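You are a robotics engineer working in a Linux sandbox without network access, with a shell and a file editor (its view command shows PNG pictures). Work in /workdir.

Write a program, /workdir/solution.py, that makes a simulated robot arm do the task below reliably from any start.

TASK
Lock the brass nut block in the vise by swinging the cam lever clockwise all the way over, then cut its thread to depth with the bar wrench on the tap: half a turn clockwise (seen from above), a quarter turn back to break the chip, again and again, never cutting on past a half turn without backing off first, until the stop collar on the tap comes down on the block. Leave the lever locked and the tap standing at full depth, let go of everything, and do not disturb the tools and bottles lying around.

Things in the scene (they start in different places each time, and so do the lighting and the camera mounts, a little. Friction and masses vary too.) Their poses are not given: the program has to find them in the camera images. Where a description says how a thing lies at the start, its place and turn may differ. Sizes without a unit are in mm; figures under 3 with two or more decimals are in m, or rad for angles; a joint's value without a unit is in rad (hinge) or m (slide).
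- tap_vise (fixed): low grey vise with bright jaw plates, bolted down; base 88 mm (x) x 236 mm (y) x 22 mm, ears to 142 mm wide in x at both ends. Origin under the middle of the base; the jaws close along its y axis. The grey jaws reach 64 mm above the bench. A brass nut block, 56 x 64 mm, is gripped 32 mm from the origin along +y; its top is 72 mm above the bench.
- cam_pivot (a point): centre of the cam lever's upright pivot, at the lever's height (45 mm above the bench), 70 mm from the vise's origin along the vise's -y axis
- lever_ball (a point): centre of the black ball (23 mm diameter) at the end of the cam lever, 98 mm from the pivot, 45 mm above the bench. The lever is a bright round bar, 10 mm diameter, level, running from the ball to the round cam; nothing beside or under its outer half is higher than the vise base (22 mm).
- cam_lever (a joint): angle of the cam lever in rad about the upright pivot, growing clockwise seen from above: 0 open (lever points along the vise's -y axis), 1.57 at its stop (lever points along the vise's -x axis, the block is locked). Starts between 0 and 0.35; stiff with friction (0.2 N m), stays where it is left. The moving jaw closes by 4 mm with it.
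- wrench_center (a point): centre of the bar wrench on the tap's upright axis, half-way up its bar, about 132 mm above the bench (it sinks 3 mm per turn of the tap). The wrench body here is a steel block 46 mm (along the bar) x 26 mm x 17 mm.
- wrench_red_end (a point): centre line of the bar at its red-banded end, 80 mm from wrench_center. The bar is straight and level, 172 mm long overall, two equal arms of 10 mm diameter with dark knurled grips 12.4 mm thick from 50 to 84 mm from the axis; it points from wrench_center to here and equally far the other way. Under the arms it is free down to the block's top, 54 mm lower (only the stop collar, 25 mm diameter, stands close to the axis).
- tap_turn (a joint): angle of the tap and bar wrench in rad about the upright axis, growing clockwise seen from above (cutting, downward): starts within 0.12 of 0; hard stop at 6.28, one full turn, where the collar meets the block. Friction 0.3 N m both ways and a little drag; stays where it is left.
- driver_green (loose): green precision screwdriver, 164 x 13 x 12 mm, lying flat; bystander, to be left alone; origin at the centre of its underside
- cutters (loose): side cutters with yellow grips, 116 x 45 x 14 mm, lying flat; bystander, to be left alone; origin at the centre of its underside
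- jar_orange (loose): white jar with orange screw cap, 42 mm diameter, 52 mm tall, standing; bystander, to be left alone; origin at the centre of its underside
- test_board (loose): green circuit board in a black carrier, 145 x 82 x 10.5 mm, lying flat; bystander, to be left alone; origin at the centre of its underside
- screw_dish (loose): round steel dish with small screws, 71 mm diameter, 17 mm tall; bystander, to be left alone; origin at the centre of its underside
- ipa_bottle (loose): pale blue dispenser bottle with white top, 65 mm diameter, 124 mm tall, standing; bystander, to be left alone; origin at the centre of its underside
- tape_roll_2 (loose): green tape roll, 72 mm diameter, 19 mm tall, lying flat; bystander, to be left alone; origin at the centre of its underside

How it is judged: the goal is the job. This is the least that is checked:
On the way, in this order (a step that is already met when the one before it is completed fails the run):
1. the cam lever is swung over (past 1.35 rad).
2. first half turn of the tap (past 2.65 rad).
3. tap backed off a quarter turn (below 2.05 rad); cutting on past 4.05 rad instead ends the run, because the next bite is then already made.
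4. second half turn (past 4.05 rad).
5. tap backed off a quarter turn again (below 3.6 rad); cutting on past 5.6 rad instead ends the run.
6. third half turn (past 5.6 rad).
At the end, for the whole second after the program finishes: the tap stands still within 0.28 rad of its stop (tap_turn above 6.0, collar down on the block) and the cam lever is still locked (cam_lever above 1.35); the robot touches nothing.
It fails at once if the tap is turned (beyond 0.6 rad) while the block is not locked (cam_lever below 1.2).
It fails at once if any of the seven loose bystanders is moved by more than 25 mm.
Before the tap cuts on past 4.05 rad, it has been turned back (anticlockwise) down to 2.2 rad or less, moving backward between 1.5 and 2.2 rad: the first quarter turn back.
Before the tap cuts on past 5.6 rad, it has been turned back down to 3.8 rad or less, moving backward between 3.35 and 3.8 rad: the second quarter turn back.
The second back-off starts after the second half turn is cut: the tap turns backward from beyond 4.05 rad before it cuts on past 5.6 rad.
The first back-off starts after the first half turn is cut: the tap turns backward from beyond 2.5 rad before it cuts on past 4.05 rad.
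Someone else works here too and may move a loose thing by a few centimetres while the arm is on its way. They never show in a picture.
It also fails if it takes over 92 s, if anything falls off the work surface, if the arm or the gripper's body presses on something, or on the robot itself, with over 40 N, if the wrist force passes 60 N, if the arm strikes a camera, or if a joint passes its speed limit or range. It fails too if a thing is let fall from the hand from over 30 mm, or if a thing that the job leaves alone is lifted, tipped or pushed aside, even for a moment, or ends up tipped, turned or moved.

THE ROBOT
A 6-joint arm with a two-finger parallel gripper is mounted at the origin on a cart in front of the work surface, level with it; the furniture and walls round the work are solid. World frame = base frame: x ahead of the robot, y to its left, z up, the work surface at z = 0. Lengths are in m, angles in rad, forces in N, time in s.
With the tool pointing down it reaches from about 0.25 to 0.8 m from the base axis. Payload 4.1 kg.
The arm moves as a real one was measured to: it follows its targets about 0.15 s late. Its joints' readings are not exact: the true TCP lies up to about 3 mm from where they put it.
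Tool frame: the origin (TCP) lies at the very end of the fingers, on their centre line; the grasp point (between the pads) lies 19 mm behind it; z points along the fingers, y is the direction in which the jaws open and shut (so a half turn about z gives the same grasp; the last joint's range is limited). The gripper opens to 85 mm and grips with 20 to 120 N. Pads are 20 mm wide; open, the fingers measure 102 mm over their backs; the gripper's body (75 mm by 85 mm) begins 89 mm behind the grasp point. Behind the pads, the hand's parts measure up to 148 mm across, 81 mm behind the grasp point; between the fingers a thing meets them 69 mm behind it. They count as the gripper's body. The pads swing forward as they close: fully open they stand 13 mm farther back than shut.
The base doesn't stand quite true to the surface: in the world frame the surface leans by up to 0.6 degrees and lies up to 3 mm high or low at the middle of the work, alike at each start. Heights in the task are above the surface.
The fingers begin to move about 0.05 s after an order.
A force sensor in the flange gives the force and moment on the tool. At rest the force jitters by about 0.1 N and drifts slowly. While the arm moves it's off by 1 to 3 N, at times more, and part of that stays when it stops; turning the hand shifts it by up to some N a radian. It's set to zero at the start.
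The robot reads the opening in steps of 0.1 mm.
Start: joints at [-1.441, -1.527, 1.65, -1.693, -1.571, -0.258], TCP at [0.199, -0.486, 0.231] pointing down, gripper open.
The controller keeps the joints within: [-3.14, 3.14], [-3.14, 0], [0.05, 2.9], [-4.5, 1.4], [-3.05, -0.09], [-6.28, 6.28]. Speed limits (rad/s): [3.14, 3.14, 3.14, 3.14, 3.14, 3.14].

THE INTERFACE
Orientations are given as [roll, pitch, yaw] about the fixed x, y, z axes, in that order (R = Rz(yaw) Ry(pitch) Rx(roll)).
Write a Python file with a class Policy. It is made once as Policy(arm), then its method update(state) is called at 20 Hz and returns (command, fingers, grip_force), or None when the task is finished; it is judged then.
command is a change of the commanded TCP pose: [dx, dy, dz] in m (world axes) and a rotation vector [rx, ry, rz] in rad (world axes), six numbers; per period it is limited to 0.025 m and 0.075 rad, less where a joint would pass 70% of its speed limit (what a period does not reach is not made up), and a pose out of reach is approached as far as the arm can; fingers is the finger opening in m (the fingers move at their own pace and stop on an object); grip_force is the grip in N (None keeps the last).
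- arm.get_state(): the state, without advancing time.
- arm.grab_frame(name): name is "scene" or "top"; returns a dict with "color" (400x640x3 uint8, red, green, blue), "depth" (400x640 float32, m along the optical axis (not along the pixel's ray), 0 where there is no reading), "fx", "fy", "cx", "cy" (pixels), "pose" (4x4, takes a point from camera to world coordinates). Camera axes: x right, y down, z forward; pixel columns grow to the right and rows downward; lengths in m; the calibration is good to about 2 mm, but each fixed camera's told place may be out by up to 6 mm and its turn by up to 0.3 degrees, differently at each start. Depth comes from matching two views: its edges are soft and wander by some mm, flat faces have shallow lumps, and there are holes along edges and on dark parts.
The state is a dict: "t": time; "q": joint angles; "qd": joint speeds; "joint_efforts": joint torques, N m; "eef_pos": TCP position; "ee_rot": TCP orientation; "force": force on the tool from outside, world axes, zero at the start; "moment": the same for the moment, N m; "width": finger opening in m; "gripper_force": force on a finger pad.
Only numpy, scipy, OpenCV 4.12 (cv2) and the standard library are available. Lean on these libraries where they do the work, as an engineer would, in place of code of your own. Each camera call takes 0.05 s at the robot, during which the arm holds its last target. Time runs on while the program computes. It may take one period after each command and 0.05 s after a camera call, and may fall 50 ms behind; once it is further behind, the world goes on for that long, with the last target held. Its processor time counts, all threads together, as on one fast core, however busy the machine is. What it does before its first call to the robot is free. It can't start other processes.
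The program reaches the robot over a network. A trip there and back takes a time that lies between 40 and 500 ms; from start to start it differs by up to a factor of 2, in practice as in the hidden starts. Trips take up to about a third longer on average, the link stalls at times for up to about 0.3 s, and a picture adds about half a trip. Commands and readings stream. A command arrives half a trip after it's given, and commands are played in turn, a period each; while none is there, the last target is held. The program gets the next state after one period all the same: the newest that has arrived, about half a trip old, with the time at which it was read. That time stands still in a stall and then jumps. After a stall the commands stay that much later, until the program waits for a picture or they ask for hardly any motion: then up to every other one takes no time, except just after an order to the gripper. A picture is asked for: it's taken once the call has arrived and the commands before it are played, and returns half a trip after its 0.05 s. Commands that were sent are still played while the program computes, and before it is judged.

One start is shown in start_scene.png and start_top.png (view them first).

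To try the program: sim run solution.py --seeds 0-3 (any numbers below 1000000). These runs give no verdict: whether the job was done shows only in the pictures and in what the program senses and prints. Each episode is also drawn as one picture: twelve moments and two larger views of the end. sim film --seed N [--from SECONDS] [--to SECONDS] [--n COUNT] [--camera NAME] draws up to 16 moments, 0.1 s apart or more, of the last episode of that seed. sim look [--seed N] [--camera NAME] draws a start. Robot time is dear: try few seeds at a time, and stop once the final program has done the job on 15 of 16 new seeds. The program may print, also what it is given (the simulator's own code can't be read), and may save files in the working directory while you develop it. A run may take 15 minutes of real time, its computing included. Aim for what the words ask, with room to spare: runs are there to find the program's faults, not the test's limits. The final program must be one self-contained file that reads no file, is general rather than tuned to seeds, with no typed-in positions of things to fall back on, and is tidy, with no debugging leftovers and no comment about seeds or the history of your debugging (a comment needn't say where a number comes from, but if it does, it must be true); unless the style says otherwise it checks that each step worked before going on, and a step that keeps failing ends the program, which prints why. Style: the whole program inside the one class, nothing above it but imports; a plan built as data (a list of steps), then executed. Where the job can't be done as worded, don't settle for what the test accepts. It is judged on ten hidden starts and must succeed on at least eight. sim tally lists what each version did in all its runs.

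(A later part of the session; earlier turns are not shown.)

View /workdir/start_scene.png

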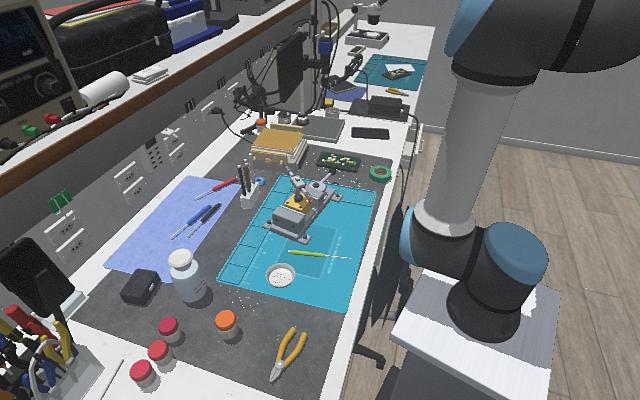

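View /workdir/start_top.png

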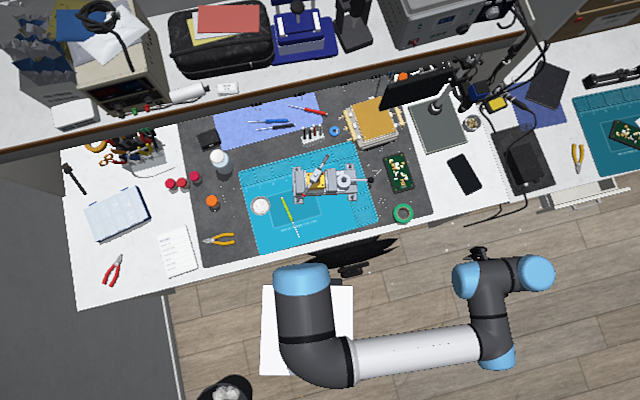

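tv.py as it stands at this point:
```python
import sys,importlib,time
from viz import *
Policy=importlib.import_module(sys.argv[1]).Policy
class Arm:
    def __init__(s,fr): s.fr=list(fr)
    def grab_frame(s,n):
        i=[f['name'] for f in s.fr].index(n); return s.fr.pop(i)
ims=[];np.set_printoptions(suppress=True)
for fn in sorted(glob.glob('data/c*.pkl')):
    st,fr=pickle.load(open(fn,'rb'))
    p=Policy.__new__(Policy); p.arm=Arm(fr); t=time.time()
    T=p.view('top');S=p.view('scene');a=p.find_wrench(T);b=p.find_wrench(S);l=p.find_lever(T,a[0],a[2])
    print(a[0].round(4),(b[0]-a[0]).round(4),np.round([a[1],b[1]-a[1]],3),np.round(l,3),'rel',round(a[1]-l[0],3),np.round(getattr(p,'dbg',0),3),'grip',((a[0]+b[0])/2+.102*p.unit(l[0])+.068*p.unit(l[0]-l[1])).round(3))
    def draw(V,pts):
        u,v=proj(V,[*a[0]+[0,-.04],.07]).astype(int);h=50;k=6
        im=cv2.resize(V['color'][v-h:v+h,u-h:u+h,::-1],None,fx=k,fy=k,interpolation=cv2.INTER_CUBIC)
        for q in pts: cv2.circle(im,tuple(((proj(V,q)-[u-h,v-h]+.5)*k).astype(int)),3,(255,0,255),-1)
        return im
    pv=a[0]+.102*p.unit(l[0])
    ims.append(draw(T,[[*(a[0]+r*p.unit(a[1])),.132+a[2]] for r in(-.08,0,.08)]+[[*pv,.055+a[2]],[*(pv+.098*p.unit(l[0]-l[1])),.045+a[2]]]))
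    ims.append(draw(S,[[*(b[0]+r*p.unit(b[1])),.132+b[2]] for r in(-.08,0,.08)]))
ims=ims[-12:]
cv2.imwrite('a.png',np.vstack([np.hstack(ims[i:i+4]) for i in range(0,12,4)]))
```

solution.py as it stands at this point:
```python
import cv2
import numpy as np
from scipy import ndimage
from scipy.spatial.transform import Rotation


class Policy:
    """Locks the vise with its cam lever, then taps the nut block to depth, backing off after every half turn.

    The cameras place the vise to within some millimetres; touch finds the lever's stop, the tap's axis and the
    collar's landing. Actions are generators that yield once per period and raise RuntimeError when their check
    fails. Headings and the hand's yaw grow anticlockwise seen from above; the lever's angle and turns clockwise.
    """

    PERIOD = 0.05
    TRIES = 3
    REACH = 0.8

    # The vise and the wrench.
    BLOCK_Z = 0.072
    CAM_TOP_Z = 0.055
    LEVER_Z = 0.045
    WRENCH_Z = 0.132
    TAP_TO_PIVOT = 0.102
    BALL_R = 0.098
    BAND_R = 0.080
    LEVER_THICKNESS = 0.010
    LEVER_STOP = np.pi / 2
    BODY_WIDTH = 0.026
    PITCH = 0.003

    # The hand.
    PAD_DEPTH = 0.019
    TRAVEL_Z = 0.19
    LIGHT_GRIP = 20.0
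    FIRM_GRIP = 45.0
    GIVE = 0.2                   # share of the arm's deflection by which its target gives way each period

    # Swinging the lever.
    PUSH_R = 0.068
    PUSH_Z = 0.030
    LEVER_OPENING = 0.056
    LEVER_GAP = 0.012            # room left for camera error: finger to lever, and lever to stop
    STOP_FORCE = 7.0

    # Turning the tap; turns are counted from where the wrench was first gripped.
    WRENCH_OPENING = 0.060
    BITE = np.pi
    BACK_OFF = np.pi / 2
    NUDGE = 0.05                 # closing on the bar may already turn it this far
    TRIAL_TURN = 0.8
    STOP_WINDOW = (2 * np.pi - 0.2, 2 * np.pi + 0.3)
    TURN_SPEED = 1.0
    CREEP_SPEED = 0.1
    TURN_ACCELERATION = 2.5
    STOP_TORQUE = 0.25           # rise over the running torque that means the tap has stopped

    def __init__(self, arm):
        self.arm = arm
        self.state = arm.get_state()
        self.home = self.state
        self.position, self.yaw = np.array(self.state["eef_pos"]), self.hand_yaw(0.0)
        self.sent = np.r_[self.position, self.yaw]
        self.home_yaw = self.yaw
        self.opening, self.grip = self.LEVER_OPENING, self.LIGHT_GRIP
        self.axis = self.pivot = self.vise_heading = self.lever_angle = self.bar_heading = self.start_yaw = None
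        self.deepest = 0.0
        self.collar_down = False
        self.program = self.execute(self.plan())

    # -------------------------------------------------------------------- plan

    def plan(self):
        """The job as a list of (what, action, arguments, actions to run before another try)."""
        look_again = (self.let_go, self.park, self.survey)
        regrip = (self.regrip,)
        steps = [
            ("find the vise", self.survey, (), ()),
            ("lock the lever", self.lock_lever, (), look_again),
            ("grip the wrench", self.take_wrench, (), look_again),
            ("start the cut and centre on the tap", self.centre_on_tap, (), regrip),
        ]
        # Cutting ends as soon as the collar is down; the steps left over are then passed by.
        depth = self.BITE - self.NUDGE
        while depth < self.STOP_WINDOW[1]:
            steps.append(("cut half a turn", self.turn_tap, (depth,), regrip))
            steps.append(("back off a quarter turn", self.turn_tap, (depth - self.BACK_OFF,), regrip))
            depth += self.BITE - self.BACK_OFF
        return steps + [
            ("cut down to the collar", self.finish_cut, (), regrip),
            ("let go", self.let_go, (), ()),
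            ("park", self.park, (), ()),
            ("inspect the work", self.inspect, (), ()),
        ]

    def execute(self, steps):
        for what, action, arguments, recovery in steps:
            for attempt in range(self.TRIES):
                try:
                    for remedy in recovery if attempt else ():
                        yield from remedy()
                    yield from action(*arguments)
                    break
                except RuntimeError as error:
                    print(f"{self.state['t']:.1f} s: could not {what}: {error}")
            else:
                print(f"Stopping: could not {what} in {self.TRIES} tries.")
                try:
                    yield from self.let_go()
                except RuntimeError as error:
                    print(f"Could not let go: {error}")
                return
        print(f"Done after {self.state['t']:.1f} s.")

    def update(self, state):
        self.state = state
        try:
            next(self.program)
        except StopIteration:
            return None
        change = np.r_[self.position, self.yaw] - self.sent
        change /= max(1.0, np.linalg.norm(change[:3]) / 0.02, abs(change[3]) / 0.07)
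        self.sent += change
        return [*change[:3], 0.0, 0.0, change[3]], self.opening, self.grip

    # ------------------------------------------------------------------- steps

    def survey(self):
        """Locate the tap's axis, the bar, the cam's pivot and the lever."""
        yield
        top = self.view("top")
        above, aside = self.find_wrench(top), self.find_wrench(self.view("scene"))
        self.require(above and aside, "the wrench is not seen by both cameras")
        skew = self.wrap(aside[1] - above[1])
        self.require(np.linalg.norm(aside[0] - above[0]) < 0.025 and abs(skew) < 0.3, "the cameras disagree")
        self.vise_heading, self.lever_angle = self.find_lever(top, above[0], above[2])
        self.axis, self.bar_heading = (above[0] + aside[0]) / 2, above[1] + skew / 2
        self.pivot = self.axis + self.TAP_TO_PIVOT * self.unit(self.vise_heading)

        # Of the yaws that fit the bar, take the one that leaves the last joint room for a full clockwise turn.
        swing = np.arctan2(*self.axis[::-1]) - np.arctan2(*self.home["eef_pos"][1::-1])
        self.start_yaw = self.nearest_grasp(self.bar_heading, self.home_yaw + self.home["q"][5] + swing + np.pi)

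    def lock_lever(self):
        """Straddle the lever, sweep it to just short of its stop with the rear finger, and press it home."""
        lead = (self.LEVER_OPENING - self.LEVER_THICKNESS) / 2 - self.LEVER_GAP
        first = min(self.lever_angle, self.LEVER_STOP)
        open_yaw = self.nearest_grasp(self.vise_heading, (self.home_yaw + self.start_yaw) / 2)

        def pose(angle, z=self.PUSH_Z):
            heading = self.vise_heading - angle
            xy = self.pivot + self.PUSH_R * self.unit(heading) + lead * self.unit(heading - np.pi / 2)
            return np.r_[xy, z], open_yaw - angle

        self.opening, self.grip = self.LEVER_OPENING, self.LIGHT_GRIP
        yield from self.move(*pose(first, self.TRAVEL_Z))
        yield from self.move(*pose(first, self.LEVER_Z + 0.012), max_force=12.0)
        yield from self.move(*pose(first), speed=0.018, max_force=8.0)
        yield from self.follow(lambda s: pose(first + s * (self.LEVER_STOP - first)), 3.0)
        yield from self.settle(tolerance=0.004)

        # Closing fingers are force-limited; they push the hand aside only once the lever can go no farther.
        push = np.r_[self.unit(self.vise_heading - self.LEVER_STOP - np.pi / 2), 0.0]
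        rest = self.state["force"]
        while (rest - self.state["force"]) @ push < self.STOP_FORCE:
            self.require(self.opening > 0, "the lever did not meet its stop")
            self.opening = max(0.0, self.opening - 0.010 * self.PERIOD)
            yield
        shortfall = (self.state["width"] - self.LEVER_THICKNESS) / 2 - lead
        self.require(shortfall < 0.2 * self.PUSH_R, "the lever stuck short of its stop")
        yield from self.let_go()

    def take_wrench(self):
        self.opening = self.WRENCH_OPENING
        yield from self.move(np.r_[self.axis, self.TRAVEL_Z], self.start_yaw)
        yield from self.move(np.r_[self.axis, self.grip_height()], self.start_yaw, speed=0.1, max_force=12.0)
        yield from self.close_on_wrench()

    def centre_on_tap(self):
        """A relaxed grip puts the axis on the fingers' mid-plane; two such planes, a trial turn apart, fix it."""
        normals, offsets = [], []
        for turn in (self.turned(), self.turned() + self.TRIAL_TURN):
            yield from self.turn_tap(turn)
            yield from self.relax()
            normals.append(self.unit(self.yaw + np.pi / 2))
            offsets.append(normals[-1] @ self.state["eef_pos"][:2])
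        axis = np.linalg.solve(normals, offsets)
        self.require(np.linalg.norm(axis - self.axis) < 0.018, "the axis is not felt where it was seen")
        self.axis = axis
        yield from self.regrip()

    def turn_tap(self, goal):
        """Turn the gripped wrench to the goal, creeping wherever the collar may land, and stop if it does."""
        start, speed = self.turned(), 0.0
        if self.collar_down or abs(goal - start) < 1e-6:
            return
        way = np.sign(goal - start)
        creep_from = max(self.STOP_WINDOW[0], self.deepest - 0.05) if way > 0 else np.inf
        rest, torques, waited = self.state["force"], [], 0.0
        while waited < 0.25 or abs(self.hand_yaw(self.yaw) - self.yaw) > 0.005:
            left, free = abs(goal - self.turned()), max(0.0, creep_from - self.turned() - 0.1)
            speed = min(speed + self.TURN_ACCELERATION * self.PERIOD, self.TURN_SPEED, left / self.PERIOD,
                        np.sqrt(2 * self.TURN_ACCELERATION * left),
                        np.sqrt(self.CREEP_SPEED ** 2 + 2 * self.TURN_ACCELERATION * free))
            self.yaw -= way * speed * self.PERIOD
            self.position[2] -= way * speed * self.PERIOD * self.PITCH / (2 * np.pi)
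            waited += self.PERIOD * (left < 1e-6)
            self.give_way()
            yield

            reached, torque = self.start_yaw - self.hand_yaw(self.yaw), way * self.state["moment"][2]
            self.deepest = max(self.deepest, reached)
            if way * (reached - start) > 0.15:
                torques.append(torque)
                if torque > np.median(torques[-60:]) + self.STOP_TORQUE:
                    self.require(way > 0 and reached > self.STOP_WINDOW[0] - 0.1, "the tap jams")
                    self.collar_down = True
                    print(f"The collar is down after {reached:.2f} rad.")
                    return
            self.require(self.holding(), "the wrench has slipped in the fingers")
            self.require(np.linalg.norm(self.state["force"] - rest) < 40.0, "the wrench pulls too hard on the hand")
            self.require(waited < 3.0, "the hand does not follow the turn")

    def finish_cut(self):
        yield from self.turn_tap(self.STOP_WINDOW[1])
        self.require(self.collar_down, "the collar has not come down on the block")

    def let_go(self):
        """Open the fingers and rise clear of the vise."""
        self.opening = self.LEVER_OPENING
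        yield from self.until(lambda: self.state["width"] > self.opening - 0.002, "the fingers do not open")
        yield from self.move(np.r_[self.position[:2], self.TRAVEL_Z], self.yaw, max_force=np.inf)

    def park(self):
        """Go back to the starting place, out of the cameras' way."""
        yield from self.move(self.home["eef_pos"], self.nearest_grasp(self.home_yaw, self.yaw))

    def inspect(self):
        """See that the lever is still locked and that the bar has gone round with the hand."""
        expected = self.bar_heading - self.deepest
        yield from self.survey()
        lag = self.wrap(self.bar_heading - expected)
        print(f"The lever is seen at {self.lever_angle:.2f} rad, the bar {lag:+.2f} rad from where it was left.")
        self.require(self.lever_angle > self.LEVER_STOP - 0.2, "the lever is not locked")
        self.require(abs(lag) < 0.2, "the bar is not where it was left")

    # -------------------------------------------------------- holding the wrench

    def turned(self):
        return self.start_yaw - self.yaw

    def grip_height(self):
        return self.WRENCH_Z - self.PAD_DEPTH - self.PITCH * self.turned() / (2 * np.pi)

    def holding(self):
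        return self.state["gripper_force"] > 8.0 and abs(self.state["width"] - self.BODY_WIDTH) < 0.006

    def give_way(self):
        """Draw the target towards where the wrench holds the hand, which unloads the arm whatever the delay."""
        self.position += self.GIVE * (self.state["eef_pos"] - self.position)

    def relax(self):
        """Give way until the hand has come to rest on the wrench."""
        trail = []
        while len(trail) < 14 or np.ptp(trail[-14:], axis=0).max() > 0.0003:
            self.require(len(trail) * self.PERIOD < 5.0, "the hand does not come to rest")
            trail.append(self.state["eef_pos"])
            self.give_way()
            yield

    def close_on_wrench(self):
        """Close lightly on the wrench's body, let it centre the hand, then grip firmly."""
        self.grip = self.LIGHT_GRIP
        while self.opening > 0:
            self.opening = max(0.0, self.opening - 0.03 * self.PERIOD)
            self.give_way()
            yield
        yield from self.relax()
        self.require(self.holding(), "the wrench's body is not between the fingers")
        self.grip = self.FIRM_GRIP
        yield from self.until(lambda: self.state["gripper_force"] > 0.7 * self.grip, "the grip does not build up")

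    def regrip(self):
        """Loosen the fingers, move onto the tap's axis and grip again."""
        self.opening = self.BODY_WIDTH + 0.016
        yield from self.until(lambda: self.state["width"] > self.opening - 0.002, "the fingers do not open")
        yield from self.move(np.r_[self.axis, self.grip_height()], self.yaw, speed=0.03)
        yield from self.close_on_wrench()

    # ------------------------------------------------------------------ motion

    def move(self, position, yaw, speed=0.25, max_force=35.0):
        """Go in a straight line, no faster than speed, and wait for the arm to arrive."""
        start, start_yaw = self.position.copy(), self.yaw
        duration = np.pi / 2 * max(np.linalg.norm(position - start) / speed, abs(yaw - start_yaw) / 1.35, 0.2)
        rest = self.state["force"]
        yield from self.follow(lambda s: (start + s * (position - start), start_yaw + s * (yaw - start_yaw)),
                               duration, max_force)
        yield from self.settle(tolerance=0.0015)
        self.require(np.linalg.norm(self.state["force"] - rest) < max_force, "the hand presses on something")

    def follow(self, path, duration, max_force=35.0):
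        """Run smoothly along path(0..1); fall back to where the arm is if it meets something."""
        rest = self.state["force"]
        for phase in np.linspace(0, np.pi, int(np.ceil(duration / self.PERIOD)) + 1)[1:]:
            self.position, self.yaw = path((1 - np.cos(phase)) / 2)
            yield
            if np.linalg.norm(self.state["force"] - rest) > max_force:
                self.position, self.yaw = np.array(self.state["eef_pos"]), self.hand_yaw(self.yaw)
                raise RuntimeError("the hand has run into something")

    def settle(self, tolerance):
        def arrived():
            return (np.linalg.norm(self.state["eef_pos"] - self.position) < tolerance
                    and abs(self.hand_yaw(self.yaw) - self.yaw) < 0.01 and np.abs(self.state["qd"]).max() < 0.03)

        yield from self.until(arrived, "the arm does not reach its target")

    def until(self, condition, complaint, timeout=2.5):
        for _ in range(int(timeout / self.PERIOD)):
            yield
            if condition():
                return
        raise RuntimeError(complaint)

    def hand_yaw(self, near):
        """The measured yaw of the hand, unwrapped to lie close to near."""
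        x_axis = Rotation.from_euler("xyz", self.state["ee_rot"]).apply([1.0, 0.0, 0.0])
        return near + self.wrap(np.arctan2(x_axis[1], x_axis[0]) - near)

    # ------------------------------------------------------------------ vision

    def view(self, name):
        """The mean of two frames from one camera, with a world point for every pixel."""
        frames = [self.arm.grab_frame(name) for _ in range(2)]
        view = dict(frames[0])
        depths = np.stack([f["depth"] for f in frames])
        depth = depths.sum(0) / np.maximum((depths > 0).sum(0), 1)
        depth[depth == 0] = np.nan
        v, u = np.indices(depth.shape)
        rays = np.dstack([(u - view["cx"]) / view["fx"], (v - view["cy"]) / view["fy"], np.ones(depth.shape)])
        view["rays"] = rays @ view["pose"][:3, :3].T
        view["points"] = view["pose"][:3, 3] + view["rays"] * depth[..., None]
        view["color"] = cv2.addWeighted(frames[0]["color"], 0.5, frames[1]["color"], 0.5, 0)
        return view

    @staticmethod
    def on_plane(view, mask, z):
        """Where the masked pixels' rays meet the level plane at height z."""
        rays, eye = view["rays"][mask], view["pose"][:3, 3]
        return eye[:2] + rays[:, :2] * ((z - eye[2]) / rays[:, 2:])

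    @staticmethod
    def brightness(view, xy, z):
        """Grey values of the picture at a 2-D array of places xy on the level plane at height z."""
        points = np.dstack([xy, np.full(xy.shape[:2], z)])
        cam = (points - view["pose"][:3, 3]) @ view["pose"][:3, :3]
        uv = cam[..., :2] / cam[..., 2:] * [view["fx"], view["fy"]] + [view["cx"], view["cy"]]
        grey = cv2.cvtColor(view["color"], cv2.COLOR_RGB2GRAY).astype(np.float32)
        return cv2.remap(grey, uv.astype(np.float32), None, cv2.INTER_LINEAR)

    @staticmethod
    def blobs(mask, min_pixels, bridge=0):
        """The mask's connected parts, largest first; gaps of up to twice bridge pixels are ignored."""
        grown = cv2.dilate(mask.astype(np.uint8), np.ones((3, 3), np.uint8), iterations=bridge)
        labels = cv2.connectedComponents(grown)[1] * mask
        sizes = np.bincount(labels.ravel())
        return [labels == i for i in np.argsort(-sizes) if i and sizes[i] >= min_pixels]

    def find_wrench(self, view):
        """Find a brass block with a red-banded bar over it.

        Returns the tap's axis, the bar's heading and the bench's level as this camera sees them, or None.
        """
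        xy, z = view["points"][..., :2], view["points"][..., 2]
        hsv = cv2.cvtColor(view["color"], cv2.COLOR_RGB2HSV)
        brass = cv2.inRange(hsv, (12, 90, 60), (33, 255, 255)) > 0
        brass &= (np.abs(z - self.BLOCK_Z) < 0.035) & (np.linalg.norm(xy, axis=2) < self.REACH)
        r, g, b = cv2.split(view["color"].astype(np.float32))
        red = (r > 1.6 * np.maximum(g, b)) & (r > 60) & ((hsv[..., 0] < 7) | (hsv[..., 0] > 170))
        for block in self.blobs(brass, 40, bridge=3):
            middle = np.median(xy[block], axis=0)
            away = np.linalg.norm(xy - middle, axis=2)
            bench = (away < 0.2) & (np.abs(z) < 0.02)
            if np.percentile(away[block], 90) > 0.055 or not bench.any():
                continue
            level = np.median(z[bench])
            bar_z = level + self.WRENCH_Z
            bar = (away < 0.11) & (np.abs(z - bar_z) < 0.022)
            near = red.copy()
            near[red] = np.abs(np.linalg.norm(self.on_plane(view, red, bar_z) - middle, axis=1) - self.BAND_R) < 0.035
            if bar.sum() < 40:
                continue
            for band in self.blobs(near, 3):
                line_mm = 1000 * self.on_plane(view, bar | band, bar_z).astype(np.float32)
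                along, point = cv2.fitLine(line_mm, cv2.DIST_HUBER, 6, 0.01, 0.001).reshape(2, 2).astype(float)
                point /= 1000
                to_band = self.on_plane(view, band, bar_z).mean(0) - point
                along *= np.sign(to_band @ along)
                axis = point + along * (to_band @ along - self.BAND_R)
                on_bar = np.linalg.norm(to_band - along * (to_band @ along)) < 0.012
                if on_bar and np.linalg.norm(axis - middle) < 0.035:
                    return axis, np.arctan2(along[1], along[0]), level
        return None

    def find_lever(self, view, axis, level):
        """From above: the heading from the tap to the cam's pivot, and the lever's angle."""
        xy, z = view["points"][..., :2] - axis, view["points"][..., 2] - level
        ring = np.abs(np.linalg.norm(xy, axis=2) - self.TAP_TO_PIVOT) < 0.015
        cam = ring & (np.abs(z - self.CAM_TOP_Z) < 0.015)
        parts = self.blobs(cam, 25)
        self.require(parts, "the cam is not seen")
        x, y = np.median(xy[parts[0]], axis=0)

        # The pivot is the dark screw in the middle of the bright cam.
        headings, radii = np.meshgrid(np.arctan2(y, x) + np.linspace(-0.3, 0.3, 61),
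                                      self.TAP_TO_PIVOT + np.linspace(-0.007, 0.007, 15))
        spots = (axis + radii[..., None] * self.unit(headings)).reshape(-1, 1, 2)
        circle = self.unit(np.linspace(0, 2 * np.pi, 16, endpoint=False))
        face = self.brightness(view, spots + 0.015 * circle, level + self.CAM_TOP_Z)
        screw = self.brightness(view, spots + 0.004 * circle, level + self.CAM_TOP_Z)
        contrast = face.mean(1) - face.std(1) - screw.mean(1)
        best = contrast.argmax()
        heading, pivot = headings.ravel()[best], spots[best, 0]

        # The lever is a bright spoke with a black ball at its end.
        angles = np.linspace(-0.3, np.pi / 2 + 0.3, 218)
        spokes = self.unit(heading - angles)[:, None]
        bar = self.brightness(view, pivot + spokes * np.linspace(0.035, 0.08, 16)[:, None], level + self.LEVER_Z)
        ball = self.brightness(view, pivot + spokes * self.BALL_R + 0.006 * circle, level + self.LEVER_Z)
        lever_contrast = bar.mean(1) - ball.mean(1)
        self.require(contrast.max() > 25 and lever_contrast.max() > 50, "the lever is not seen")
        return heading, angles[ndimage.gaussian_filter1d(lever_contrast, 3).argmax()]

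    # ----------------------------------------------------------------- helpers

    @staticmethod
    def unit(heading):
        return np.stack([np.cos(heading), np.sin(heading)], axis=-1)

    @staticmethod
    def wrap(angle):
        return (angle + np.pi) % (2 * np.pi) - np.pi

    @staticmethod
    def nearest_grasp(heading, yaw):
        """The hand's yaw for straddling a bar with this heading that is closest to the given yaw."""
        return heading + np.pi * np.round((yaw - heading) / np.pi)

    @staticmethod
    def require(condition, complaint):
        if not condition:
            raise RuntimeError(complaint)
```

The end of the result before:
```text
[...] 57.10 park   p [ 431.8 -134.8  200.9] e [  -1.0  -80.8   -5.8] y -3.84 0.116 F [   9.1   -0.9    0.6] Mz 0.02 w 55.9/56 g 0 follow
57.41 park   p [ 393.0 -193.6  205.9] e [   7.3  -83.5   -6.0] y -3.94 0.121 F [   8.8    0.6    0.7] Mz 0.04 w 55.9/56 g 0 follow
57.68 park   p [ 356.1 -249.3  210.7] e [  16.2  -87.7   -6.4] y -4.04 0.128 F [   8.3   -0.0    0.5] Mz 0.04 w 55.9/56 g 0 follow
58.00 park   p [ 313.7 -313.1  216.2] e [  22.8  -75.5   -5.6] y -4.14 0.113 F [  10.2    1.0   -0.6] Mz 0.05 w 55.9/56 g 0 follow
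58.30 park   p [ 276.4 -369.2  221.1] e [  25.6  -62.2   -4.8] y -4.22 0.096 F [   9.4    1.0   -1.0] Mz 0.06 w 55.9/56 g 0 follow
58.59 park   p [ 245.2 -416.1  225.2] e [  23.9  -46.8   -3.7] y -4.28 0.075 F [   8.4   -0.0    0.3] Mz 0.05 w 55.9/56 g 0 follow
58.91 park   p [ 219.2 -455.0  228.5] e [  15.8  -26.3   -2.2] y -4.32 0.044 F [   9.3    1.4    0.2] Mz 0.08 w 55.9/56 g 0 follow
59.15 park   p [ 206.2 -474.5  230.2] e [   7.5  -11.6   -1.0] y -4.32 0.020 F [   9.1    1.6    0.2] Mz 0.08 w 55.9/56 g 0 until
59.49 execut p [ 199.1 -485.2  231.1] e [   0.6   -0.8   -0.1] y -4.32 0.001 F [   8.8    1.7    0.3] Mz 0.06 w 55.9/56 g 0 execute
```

```bash
cd /workdir; python3 - <<'E'
s=open('solution.py').read()
a=s.index('    def survey(self):'); b=s.index("        # Of the yaws that fit")
s=s[:a]+'''    def survey(self):
        """Locate the work and choose how the hand will take the wrench."""
        yield
        self.axis, self.bar_heading, self.vise_heading, self.lever_angle = self.locate()
        self.pivot = self.axis + self.TAP_TO_PIVOT * self.unit(self.vise_heading)

'''+s[b:]
s=s.replace('''        expected = self.bar_heading - self.deepest
        yield from self.survey()
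        lag = self.wrap(self.bar_heading - expected)
        print(f"The lever is seen at {self.lever_angle:.2f} rad, the bar {lag:+.2f} rad from where it was left.")
        self.require(self.lever_angle > self''','''        yield
        _, bar_heading, _, lever_angle = self.locate()
        lag = self.wrap(bar_heading - (self.bar_heading - self.deepest))
        print(f"The lever is seen at {lever_angle:.2f} rad, the bar {lag:+.2f} rad from where it was left.")
        self.require(lever_angle > self''')
s=s.replace('''    def view(self, name):''','''    def locate(self):
        """The tap's axis and the bar's heading from both cameras; the vise's heading and lever angle from above."""
        top = self.view("top")
        above, aside = self.find_wrench(top), self.find_wrench(self.view("scene"))
        self.require(above and aside, "the wrench is not seen by both cameras")
        (axis, heading, level), (other_axis, other_heading, _) = above, aside
        skew = self.wrap(other_heading - heading)
        self.require(np.linalg.norm(other_axis - axis) < 0.025 and abs(skew) < 0.3, "the cameras disagree")
        return ((axis + other_axis) / 2, heading + skew / 2, *self.find_lever(top, axis, level))

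    def view(self, name):''')
s=s.replace('''            near = red.copy()
            near[red] = np.abs(np.linalg.norm(self.on_plane(view, red, bar_z) - middle, axis=1) - self.BAND_R) < 0.035
            if bar.sum() < 40:
                continue
''','''            if bar.sum() < 40:
                continue
            near = red.copy()
            near[red] = np.abs(np.linalg.norm(self.on_plane(view, red, bar_z) - middle, axis=1) - self.BAND_R) < 0.035
''')
s=s.replace('''            if np.percentile(away[block], 90) > 0.055 or not bench.any():''','''            if np.percentile(away[block], 80) > 0.06 or not bench.any():''')
open('solution.py','w').write(s)

import pickle,numpy as np
L=pickle.load(open('data/log_0.02575.pkl','rb'))
print('max Mz',max(abs(s['moment'][2]) for s in L),'q6',min(s['q'][5] for s in L),max(s['q'][5] for s in L))
for s in L:
    if 32.7<s['t']<33.1 or 53.7<s['t']<54.4: print(round(s['t'],2),round(s['q'][5],3),round(s['moment'][2],2))
E
python3 tv.py solution | wc -l; awk 'length>120' solution.py; sim run solution.py --seeds 100-103
```

```text
max Mz 0.9611451864463643 q6 -3.159852 3.2213160000000003
32.71 -0.071 0.37
32.73 -0.072 0.38
32.81 -0.076 0.25
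32.86 -0.084 0.02
32.91 -0.097 -0.26
32.96 -0.116 -0.26
33.0 -0.137 -0.28
33.06 -0.173 -0.28
53.71 3.152 0.32
53.76 3.157 0.32
53.78 3.159 0.33
53.78 3.159 0.33
53.88 3.169 0.33
53.96 3.176 0.38
53.99 3.179 0.44
54.04 3.183 0.49
54.11 3.188 0.58
54.16 3.193 0.67
54.21 3.197 0.74
54.25 3.201 0.81
54.3 3.206 0.88
54.34 3.21 0.96
20
seed 100: ran (55.13 s)
  peaks (forces smoothed over 0.04 s; joint_speed as a share of its limit): {'wrist_N': 15.8, 'joint_speed': 0.38}
  printed:
    The collar is down after 6.21 rad.
    The lever is seen at 1.56 rad, the bar +0.05 rad from where it was left.
    Done after 52.8 s.
seed 101: ran (61.71 s)
  peaks (forces smoothed over 0.04 s; joint_speed as a share of its limit): {'wrist_N': 24.97, 'joint_speed': 0.38}
  printed:
    The collar is down after 6.36 rad.
    The lever is seen at 1.54 rad, the bar +0.03 rad from where it was left.
    Done after 59.4 s.
seed 102: ran (64.12 s)
  peaks (forces smoothed over 0.04 s; joint_speed as a share of its limit): {'wrist_N': 24.28, 'joint_speed': 0.39}
  printed:
    The collar is down after 6.29 rad.
    The lever is seen at 1.55 rad, the bar +0.04 rad from where it was left.
    Done after 61.3 s.
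seed 103: ran (55.73 s)
  peaks (forces smoothed over 0.04 s; joint_speed as a share of its limit): {'wrist_N': 17.35, 'joint_speed': 0.37}
  printed:
    The collar is down after 6.23 rad.
    The lever is seen at 1.56 rad, the bar +0.02 rad from where it was left.
    Done after 53.3 s.
seed 100 drawn, picture: /workdir/pics/film_26_100.png
seed 101 drawn, picture: /workdir/pics/film_26_101.png
seed 102 drawn, picture: /workdir/pics/film_26_102.png
seed 103 drawn, picture: /workdir/pics/film_26_103.png
4 run
```

View /workdir/pics/film_26_102.png

```bash
cd /workdir; sim run solution.py --seeds 104-109
```

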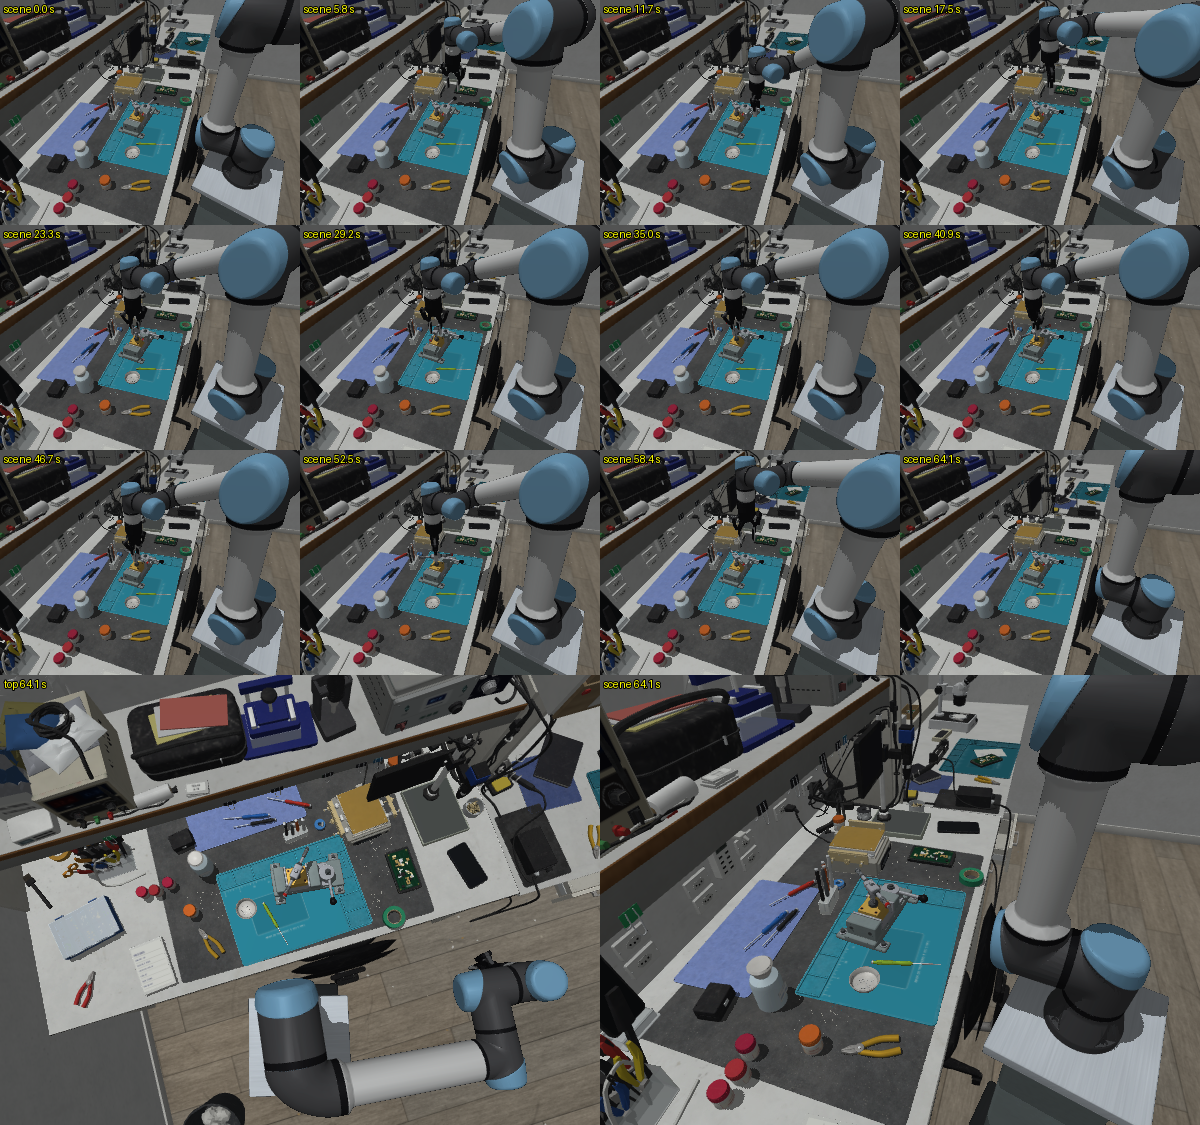

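```text
seed 104: ran (62.46 s)
  peaks (forces smoothed over 0.04 s; joint_speed as a share of its limit): {'wrist_N': 16.33, 'joint_speed': 0.38}
  printed:
    The collar is down after 6.35 rad.
    The lever is seen at 1.53 rad, the bar +0.02 rad from where it was left.
    Done after 60.0 s.
seed 105: ran (61.7 s, 0.07 s of it while the program computed)
  peaks (forces smoothed over 0.04 s; joint_speed as a share of its limit): {'wrist_N': 27.27, 'joint_speed': 0.38}
  printed:
    The collar is down after 6.36 rad.
    The lever is seen at 1.53 rad, the bar +0.04 rad from where it was left.
    Done after 59.4 s.
seed 106: ran (56.5 s, 0.14 s of it while the program computed)
  peaks (forces smoothed over 0.04 s; joint_speed as a share of its limit): {'wrist_N': 15.78, 'joint_speed': 0.38}
  printed:
    The collar is down after 6.19 rad.
    The lever is seen at 1.57 rad, the bar +0.02 rad from where it was left.
    Done after 54.0 s.
seed 107: ran (65.59 s, 0.07 s of it while the program computed)
  peaks (forces smoothed over 0.04 s; joint_speed as a share of its limit): {'wrist_N': 22.95, 'joint_speed': 0.39}
  printed:
    The collar is down after 6.42 rad.
    The lever is seen at 1.53 rad, the bar +0.05 rad from where it was left.
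    Done after 62.9 s.
seed 108: ran (64.06 s, 0.07 s of it while the program computed)
  peaks (forces smoothed over 0.04 s; joint_speed as a share of its limit): {'wrist_N': 15.3, 'joint_speed': 0.39}
  printed:
    The collar is down after 6.36 rad.
    The lever is seen at 1.56 rad, the bar +0.02 rad from where it was left.
    Done after 61.6 s.
seed 109: ran (65.88 s, 0.12 s of it while the program computed)
  peaks (forces smoothed over 0.04 s; joint_speed as a share of its limit): {'wrist_N': 17.25, 'joint_speed': 0.38}
  printed:
    The collar is down after 6.29 rad.
    The lever is seen at 1.57 rad, the bar +0.01 rad from where it was left.
    Done after 62.8 s.
seed 104 drawn, picture: /workdir/pics/film_32_104.png
seed 105 drawn, picture: /workdir/pics/film_32_105.png
seed 106 drawn, picture: /workdir/pics/film_32_106.png
seed 107 drawn, picture: /workdir/pics/film_32_107.png
seed 108 drawn, picture: /workdir/pics/film_32_108.png
seed 109 drawn, picture: /workdir/pics/film_32_109.png
6 run
```

```bash
cd /workdir; sim run solution.py --seeds 110-115; sim tally; python3 - <<'E'
import cv2,glob,numpy as np
rows=[]
for s in range(100,116):
    im=cv2.imread(glob.glob(f'pics/film_*_{s}.png')[0])
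    a=im[70:220,50:210]; b=im[520:670,950:1110]
    rows.append(cv2.resize(np.hstack([a,b]),None,fx=1.5,fy=1.5,interpolation=cv2.INTER_CUBIC))
cv2.imwrite('a.png',np.vstack([np.hstack(rows[i:i+4]) for i in range(0,16,4)]))
E
```

View /workdir/a.png

```text
seed 110: ran (62.45 s, 0.06 s of it while the program computed)
  peaks (forces smoothed over 0.04 s; joint_speed as a share of its limit): {'wrist_N': 18.35, 'joint_speed': 0.38}
  printed:
    The collar is down after 6.37 rad.
    The lever is seen at 1.55 rad, the bar +0.03 rad from where it was left.
    Done after 60.1 s.
seed 111: ran (61.38 s, 0.13 s of it while the program computed)
  peaks (forces smoothed over 0.04 s; joint_speed as a share of its limit): {'wrist_N': 14.03, 'joint_speed': 0.38}
  printed:
    The collar is down after 6.25 rad.
    The lever is seen at 1.54 rad, the bar +0.02 rad from where it was left.
    Done after 59.0 s.
seed 112: ran (63.76 s, 0.06 s of it while the program computed)
  peaks (forces smoothed over 0.04 s; joint_speed as a share of its limit): {'wrist_N': 32.7, 'joint_speed': 0.38}
  printed:
    The collar is down after 6.41 rad.
    The lever is seen at 1.54 rad, the bar +0.04 rad from where it was left.
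    Done after 61.4 s.
seed 113: ran (62.4 s, 0.17 s of it while the program computed)
  peaks (forces smoothed over 0.04 s; joint_speed as a share of its limit): {'wrist_N': 23.6, 'joint_speed': 0.38}
  printed:
    The collar is down after 6.31 rad.
    The lever is seen at 1.56 rad, the bar +0.02 rad from where it was left.
    Done after 60.0 s.
seed 114: ran (62.8 s, 0.22 s of it while the program computed)
  peaks (forces smoothed over 0.04 s; joint_speed as a share of its limit): {'wrist_N': 14.56, 'joint_speed': 0.38}
  printed:
    The collar is down after 6.28 rad.
    The lever is seen at 1.56 rad, the bar +0.02 rad from where it was left.
    Done after 60.0 s.
seed 115: ran (64.42 s, 0.14 s of it while the program computed)
  peaks (forces smoothed over 0.04 s; joint_speed as a share of its limit): {'wrist_N': 19.01, 'joint_speed': 0.38}
  printed:
    The collar is down after 6.42 rad.
    The lever is seen at 1.53 rad, the bar -0.00 rad from where it was left.
    Done after 62.0 s.
seed 110 drawn, picture: /workdir/pics/film_38_110.png
seed 111 drawn, picture: /workdir/pics/film_38_111.png
seed 112 drawn, picture: /workdir/pics/film_38_112.png
seed 113 drawn, picture: /workdir/pics/film_38_113.png
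seed 114 drawn, picture: /workdir/pics/film_38_114.png
seed 115 drawn, picture: /workdir/pics/film_38_115.png
6 run
version 1, cap.py: 6 runs, on seeds 0-5; peak wrist force 0 N, highest fall 0 mm, largest shift of a thing to be left alone 0 mm
version 2, exp.py: 1 runs, on seeds 0; peak wrist force 42 N, highest fall 0 mm, largest shift of a thing to be left alone 0 mm
version 3, cap.py: 14 runs, on seeds 6-19; peak wrist force 0 N, highest fall 0 mm, largest shift of a thing to be left alone 0 mm
version 4, dev.py: 1 runs, on seeds 1; peak wrist force 21 N, highest fall 0 mm, largest shift of a thing to be left alone 0 mm
version 5, solution.py as it stands: 16 runs, on seeds 100-115; peak wrist force 33 N, highest fall 0 mm, largest shift of a thing to be left alone 0 mm
```

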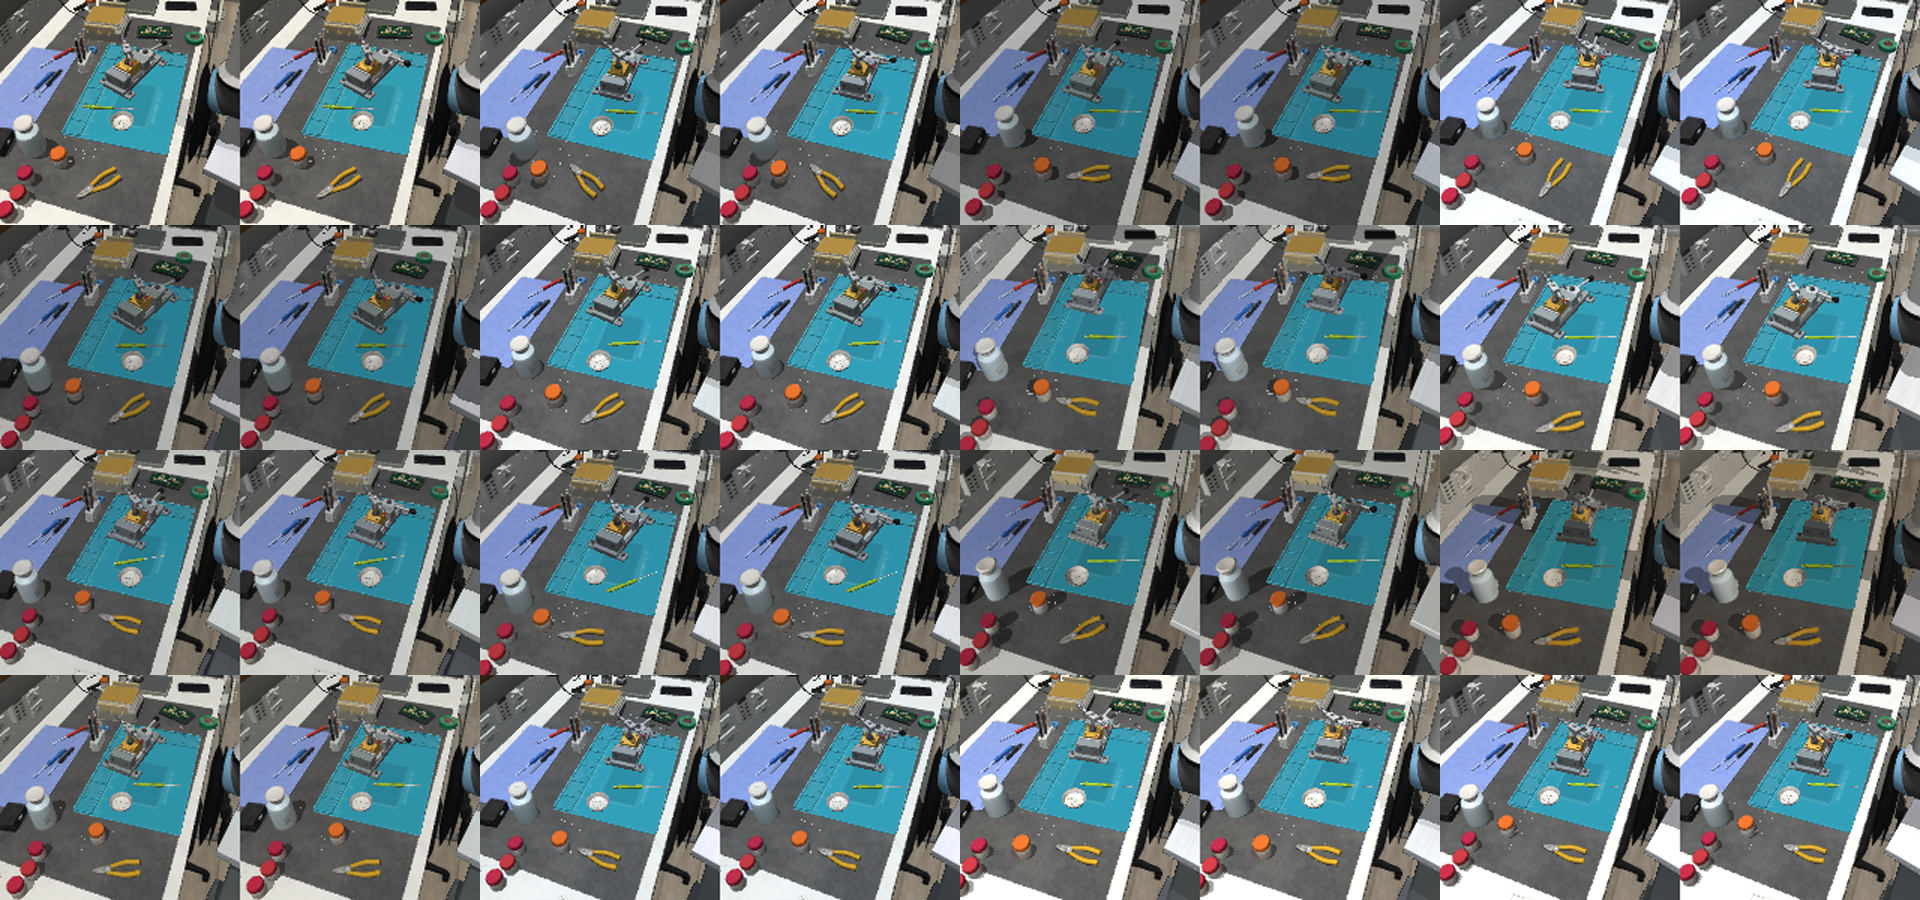

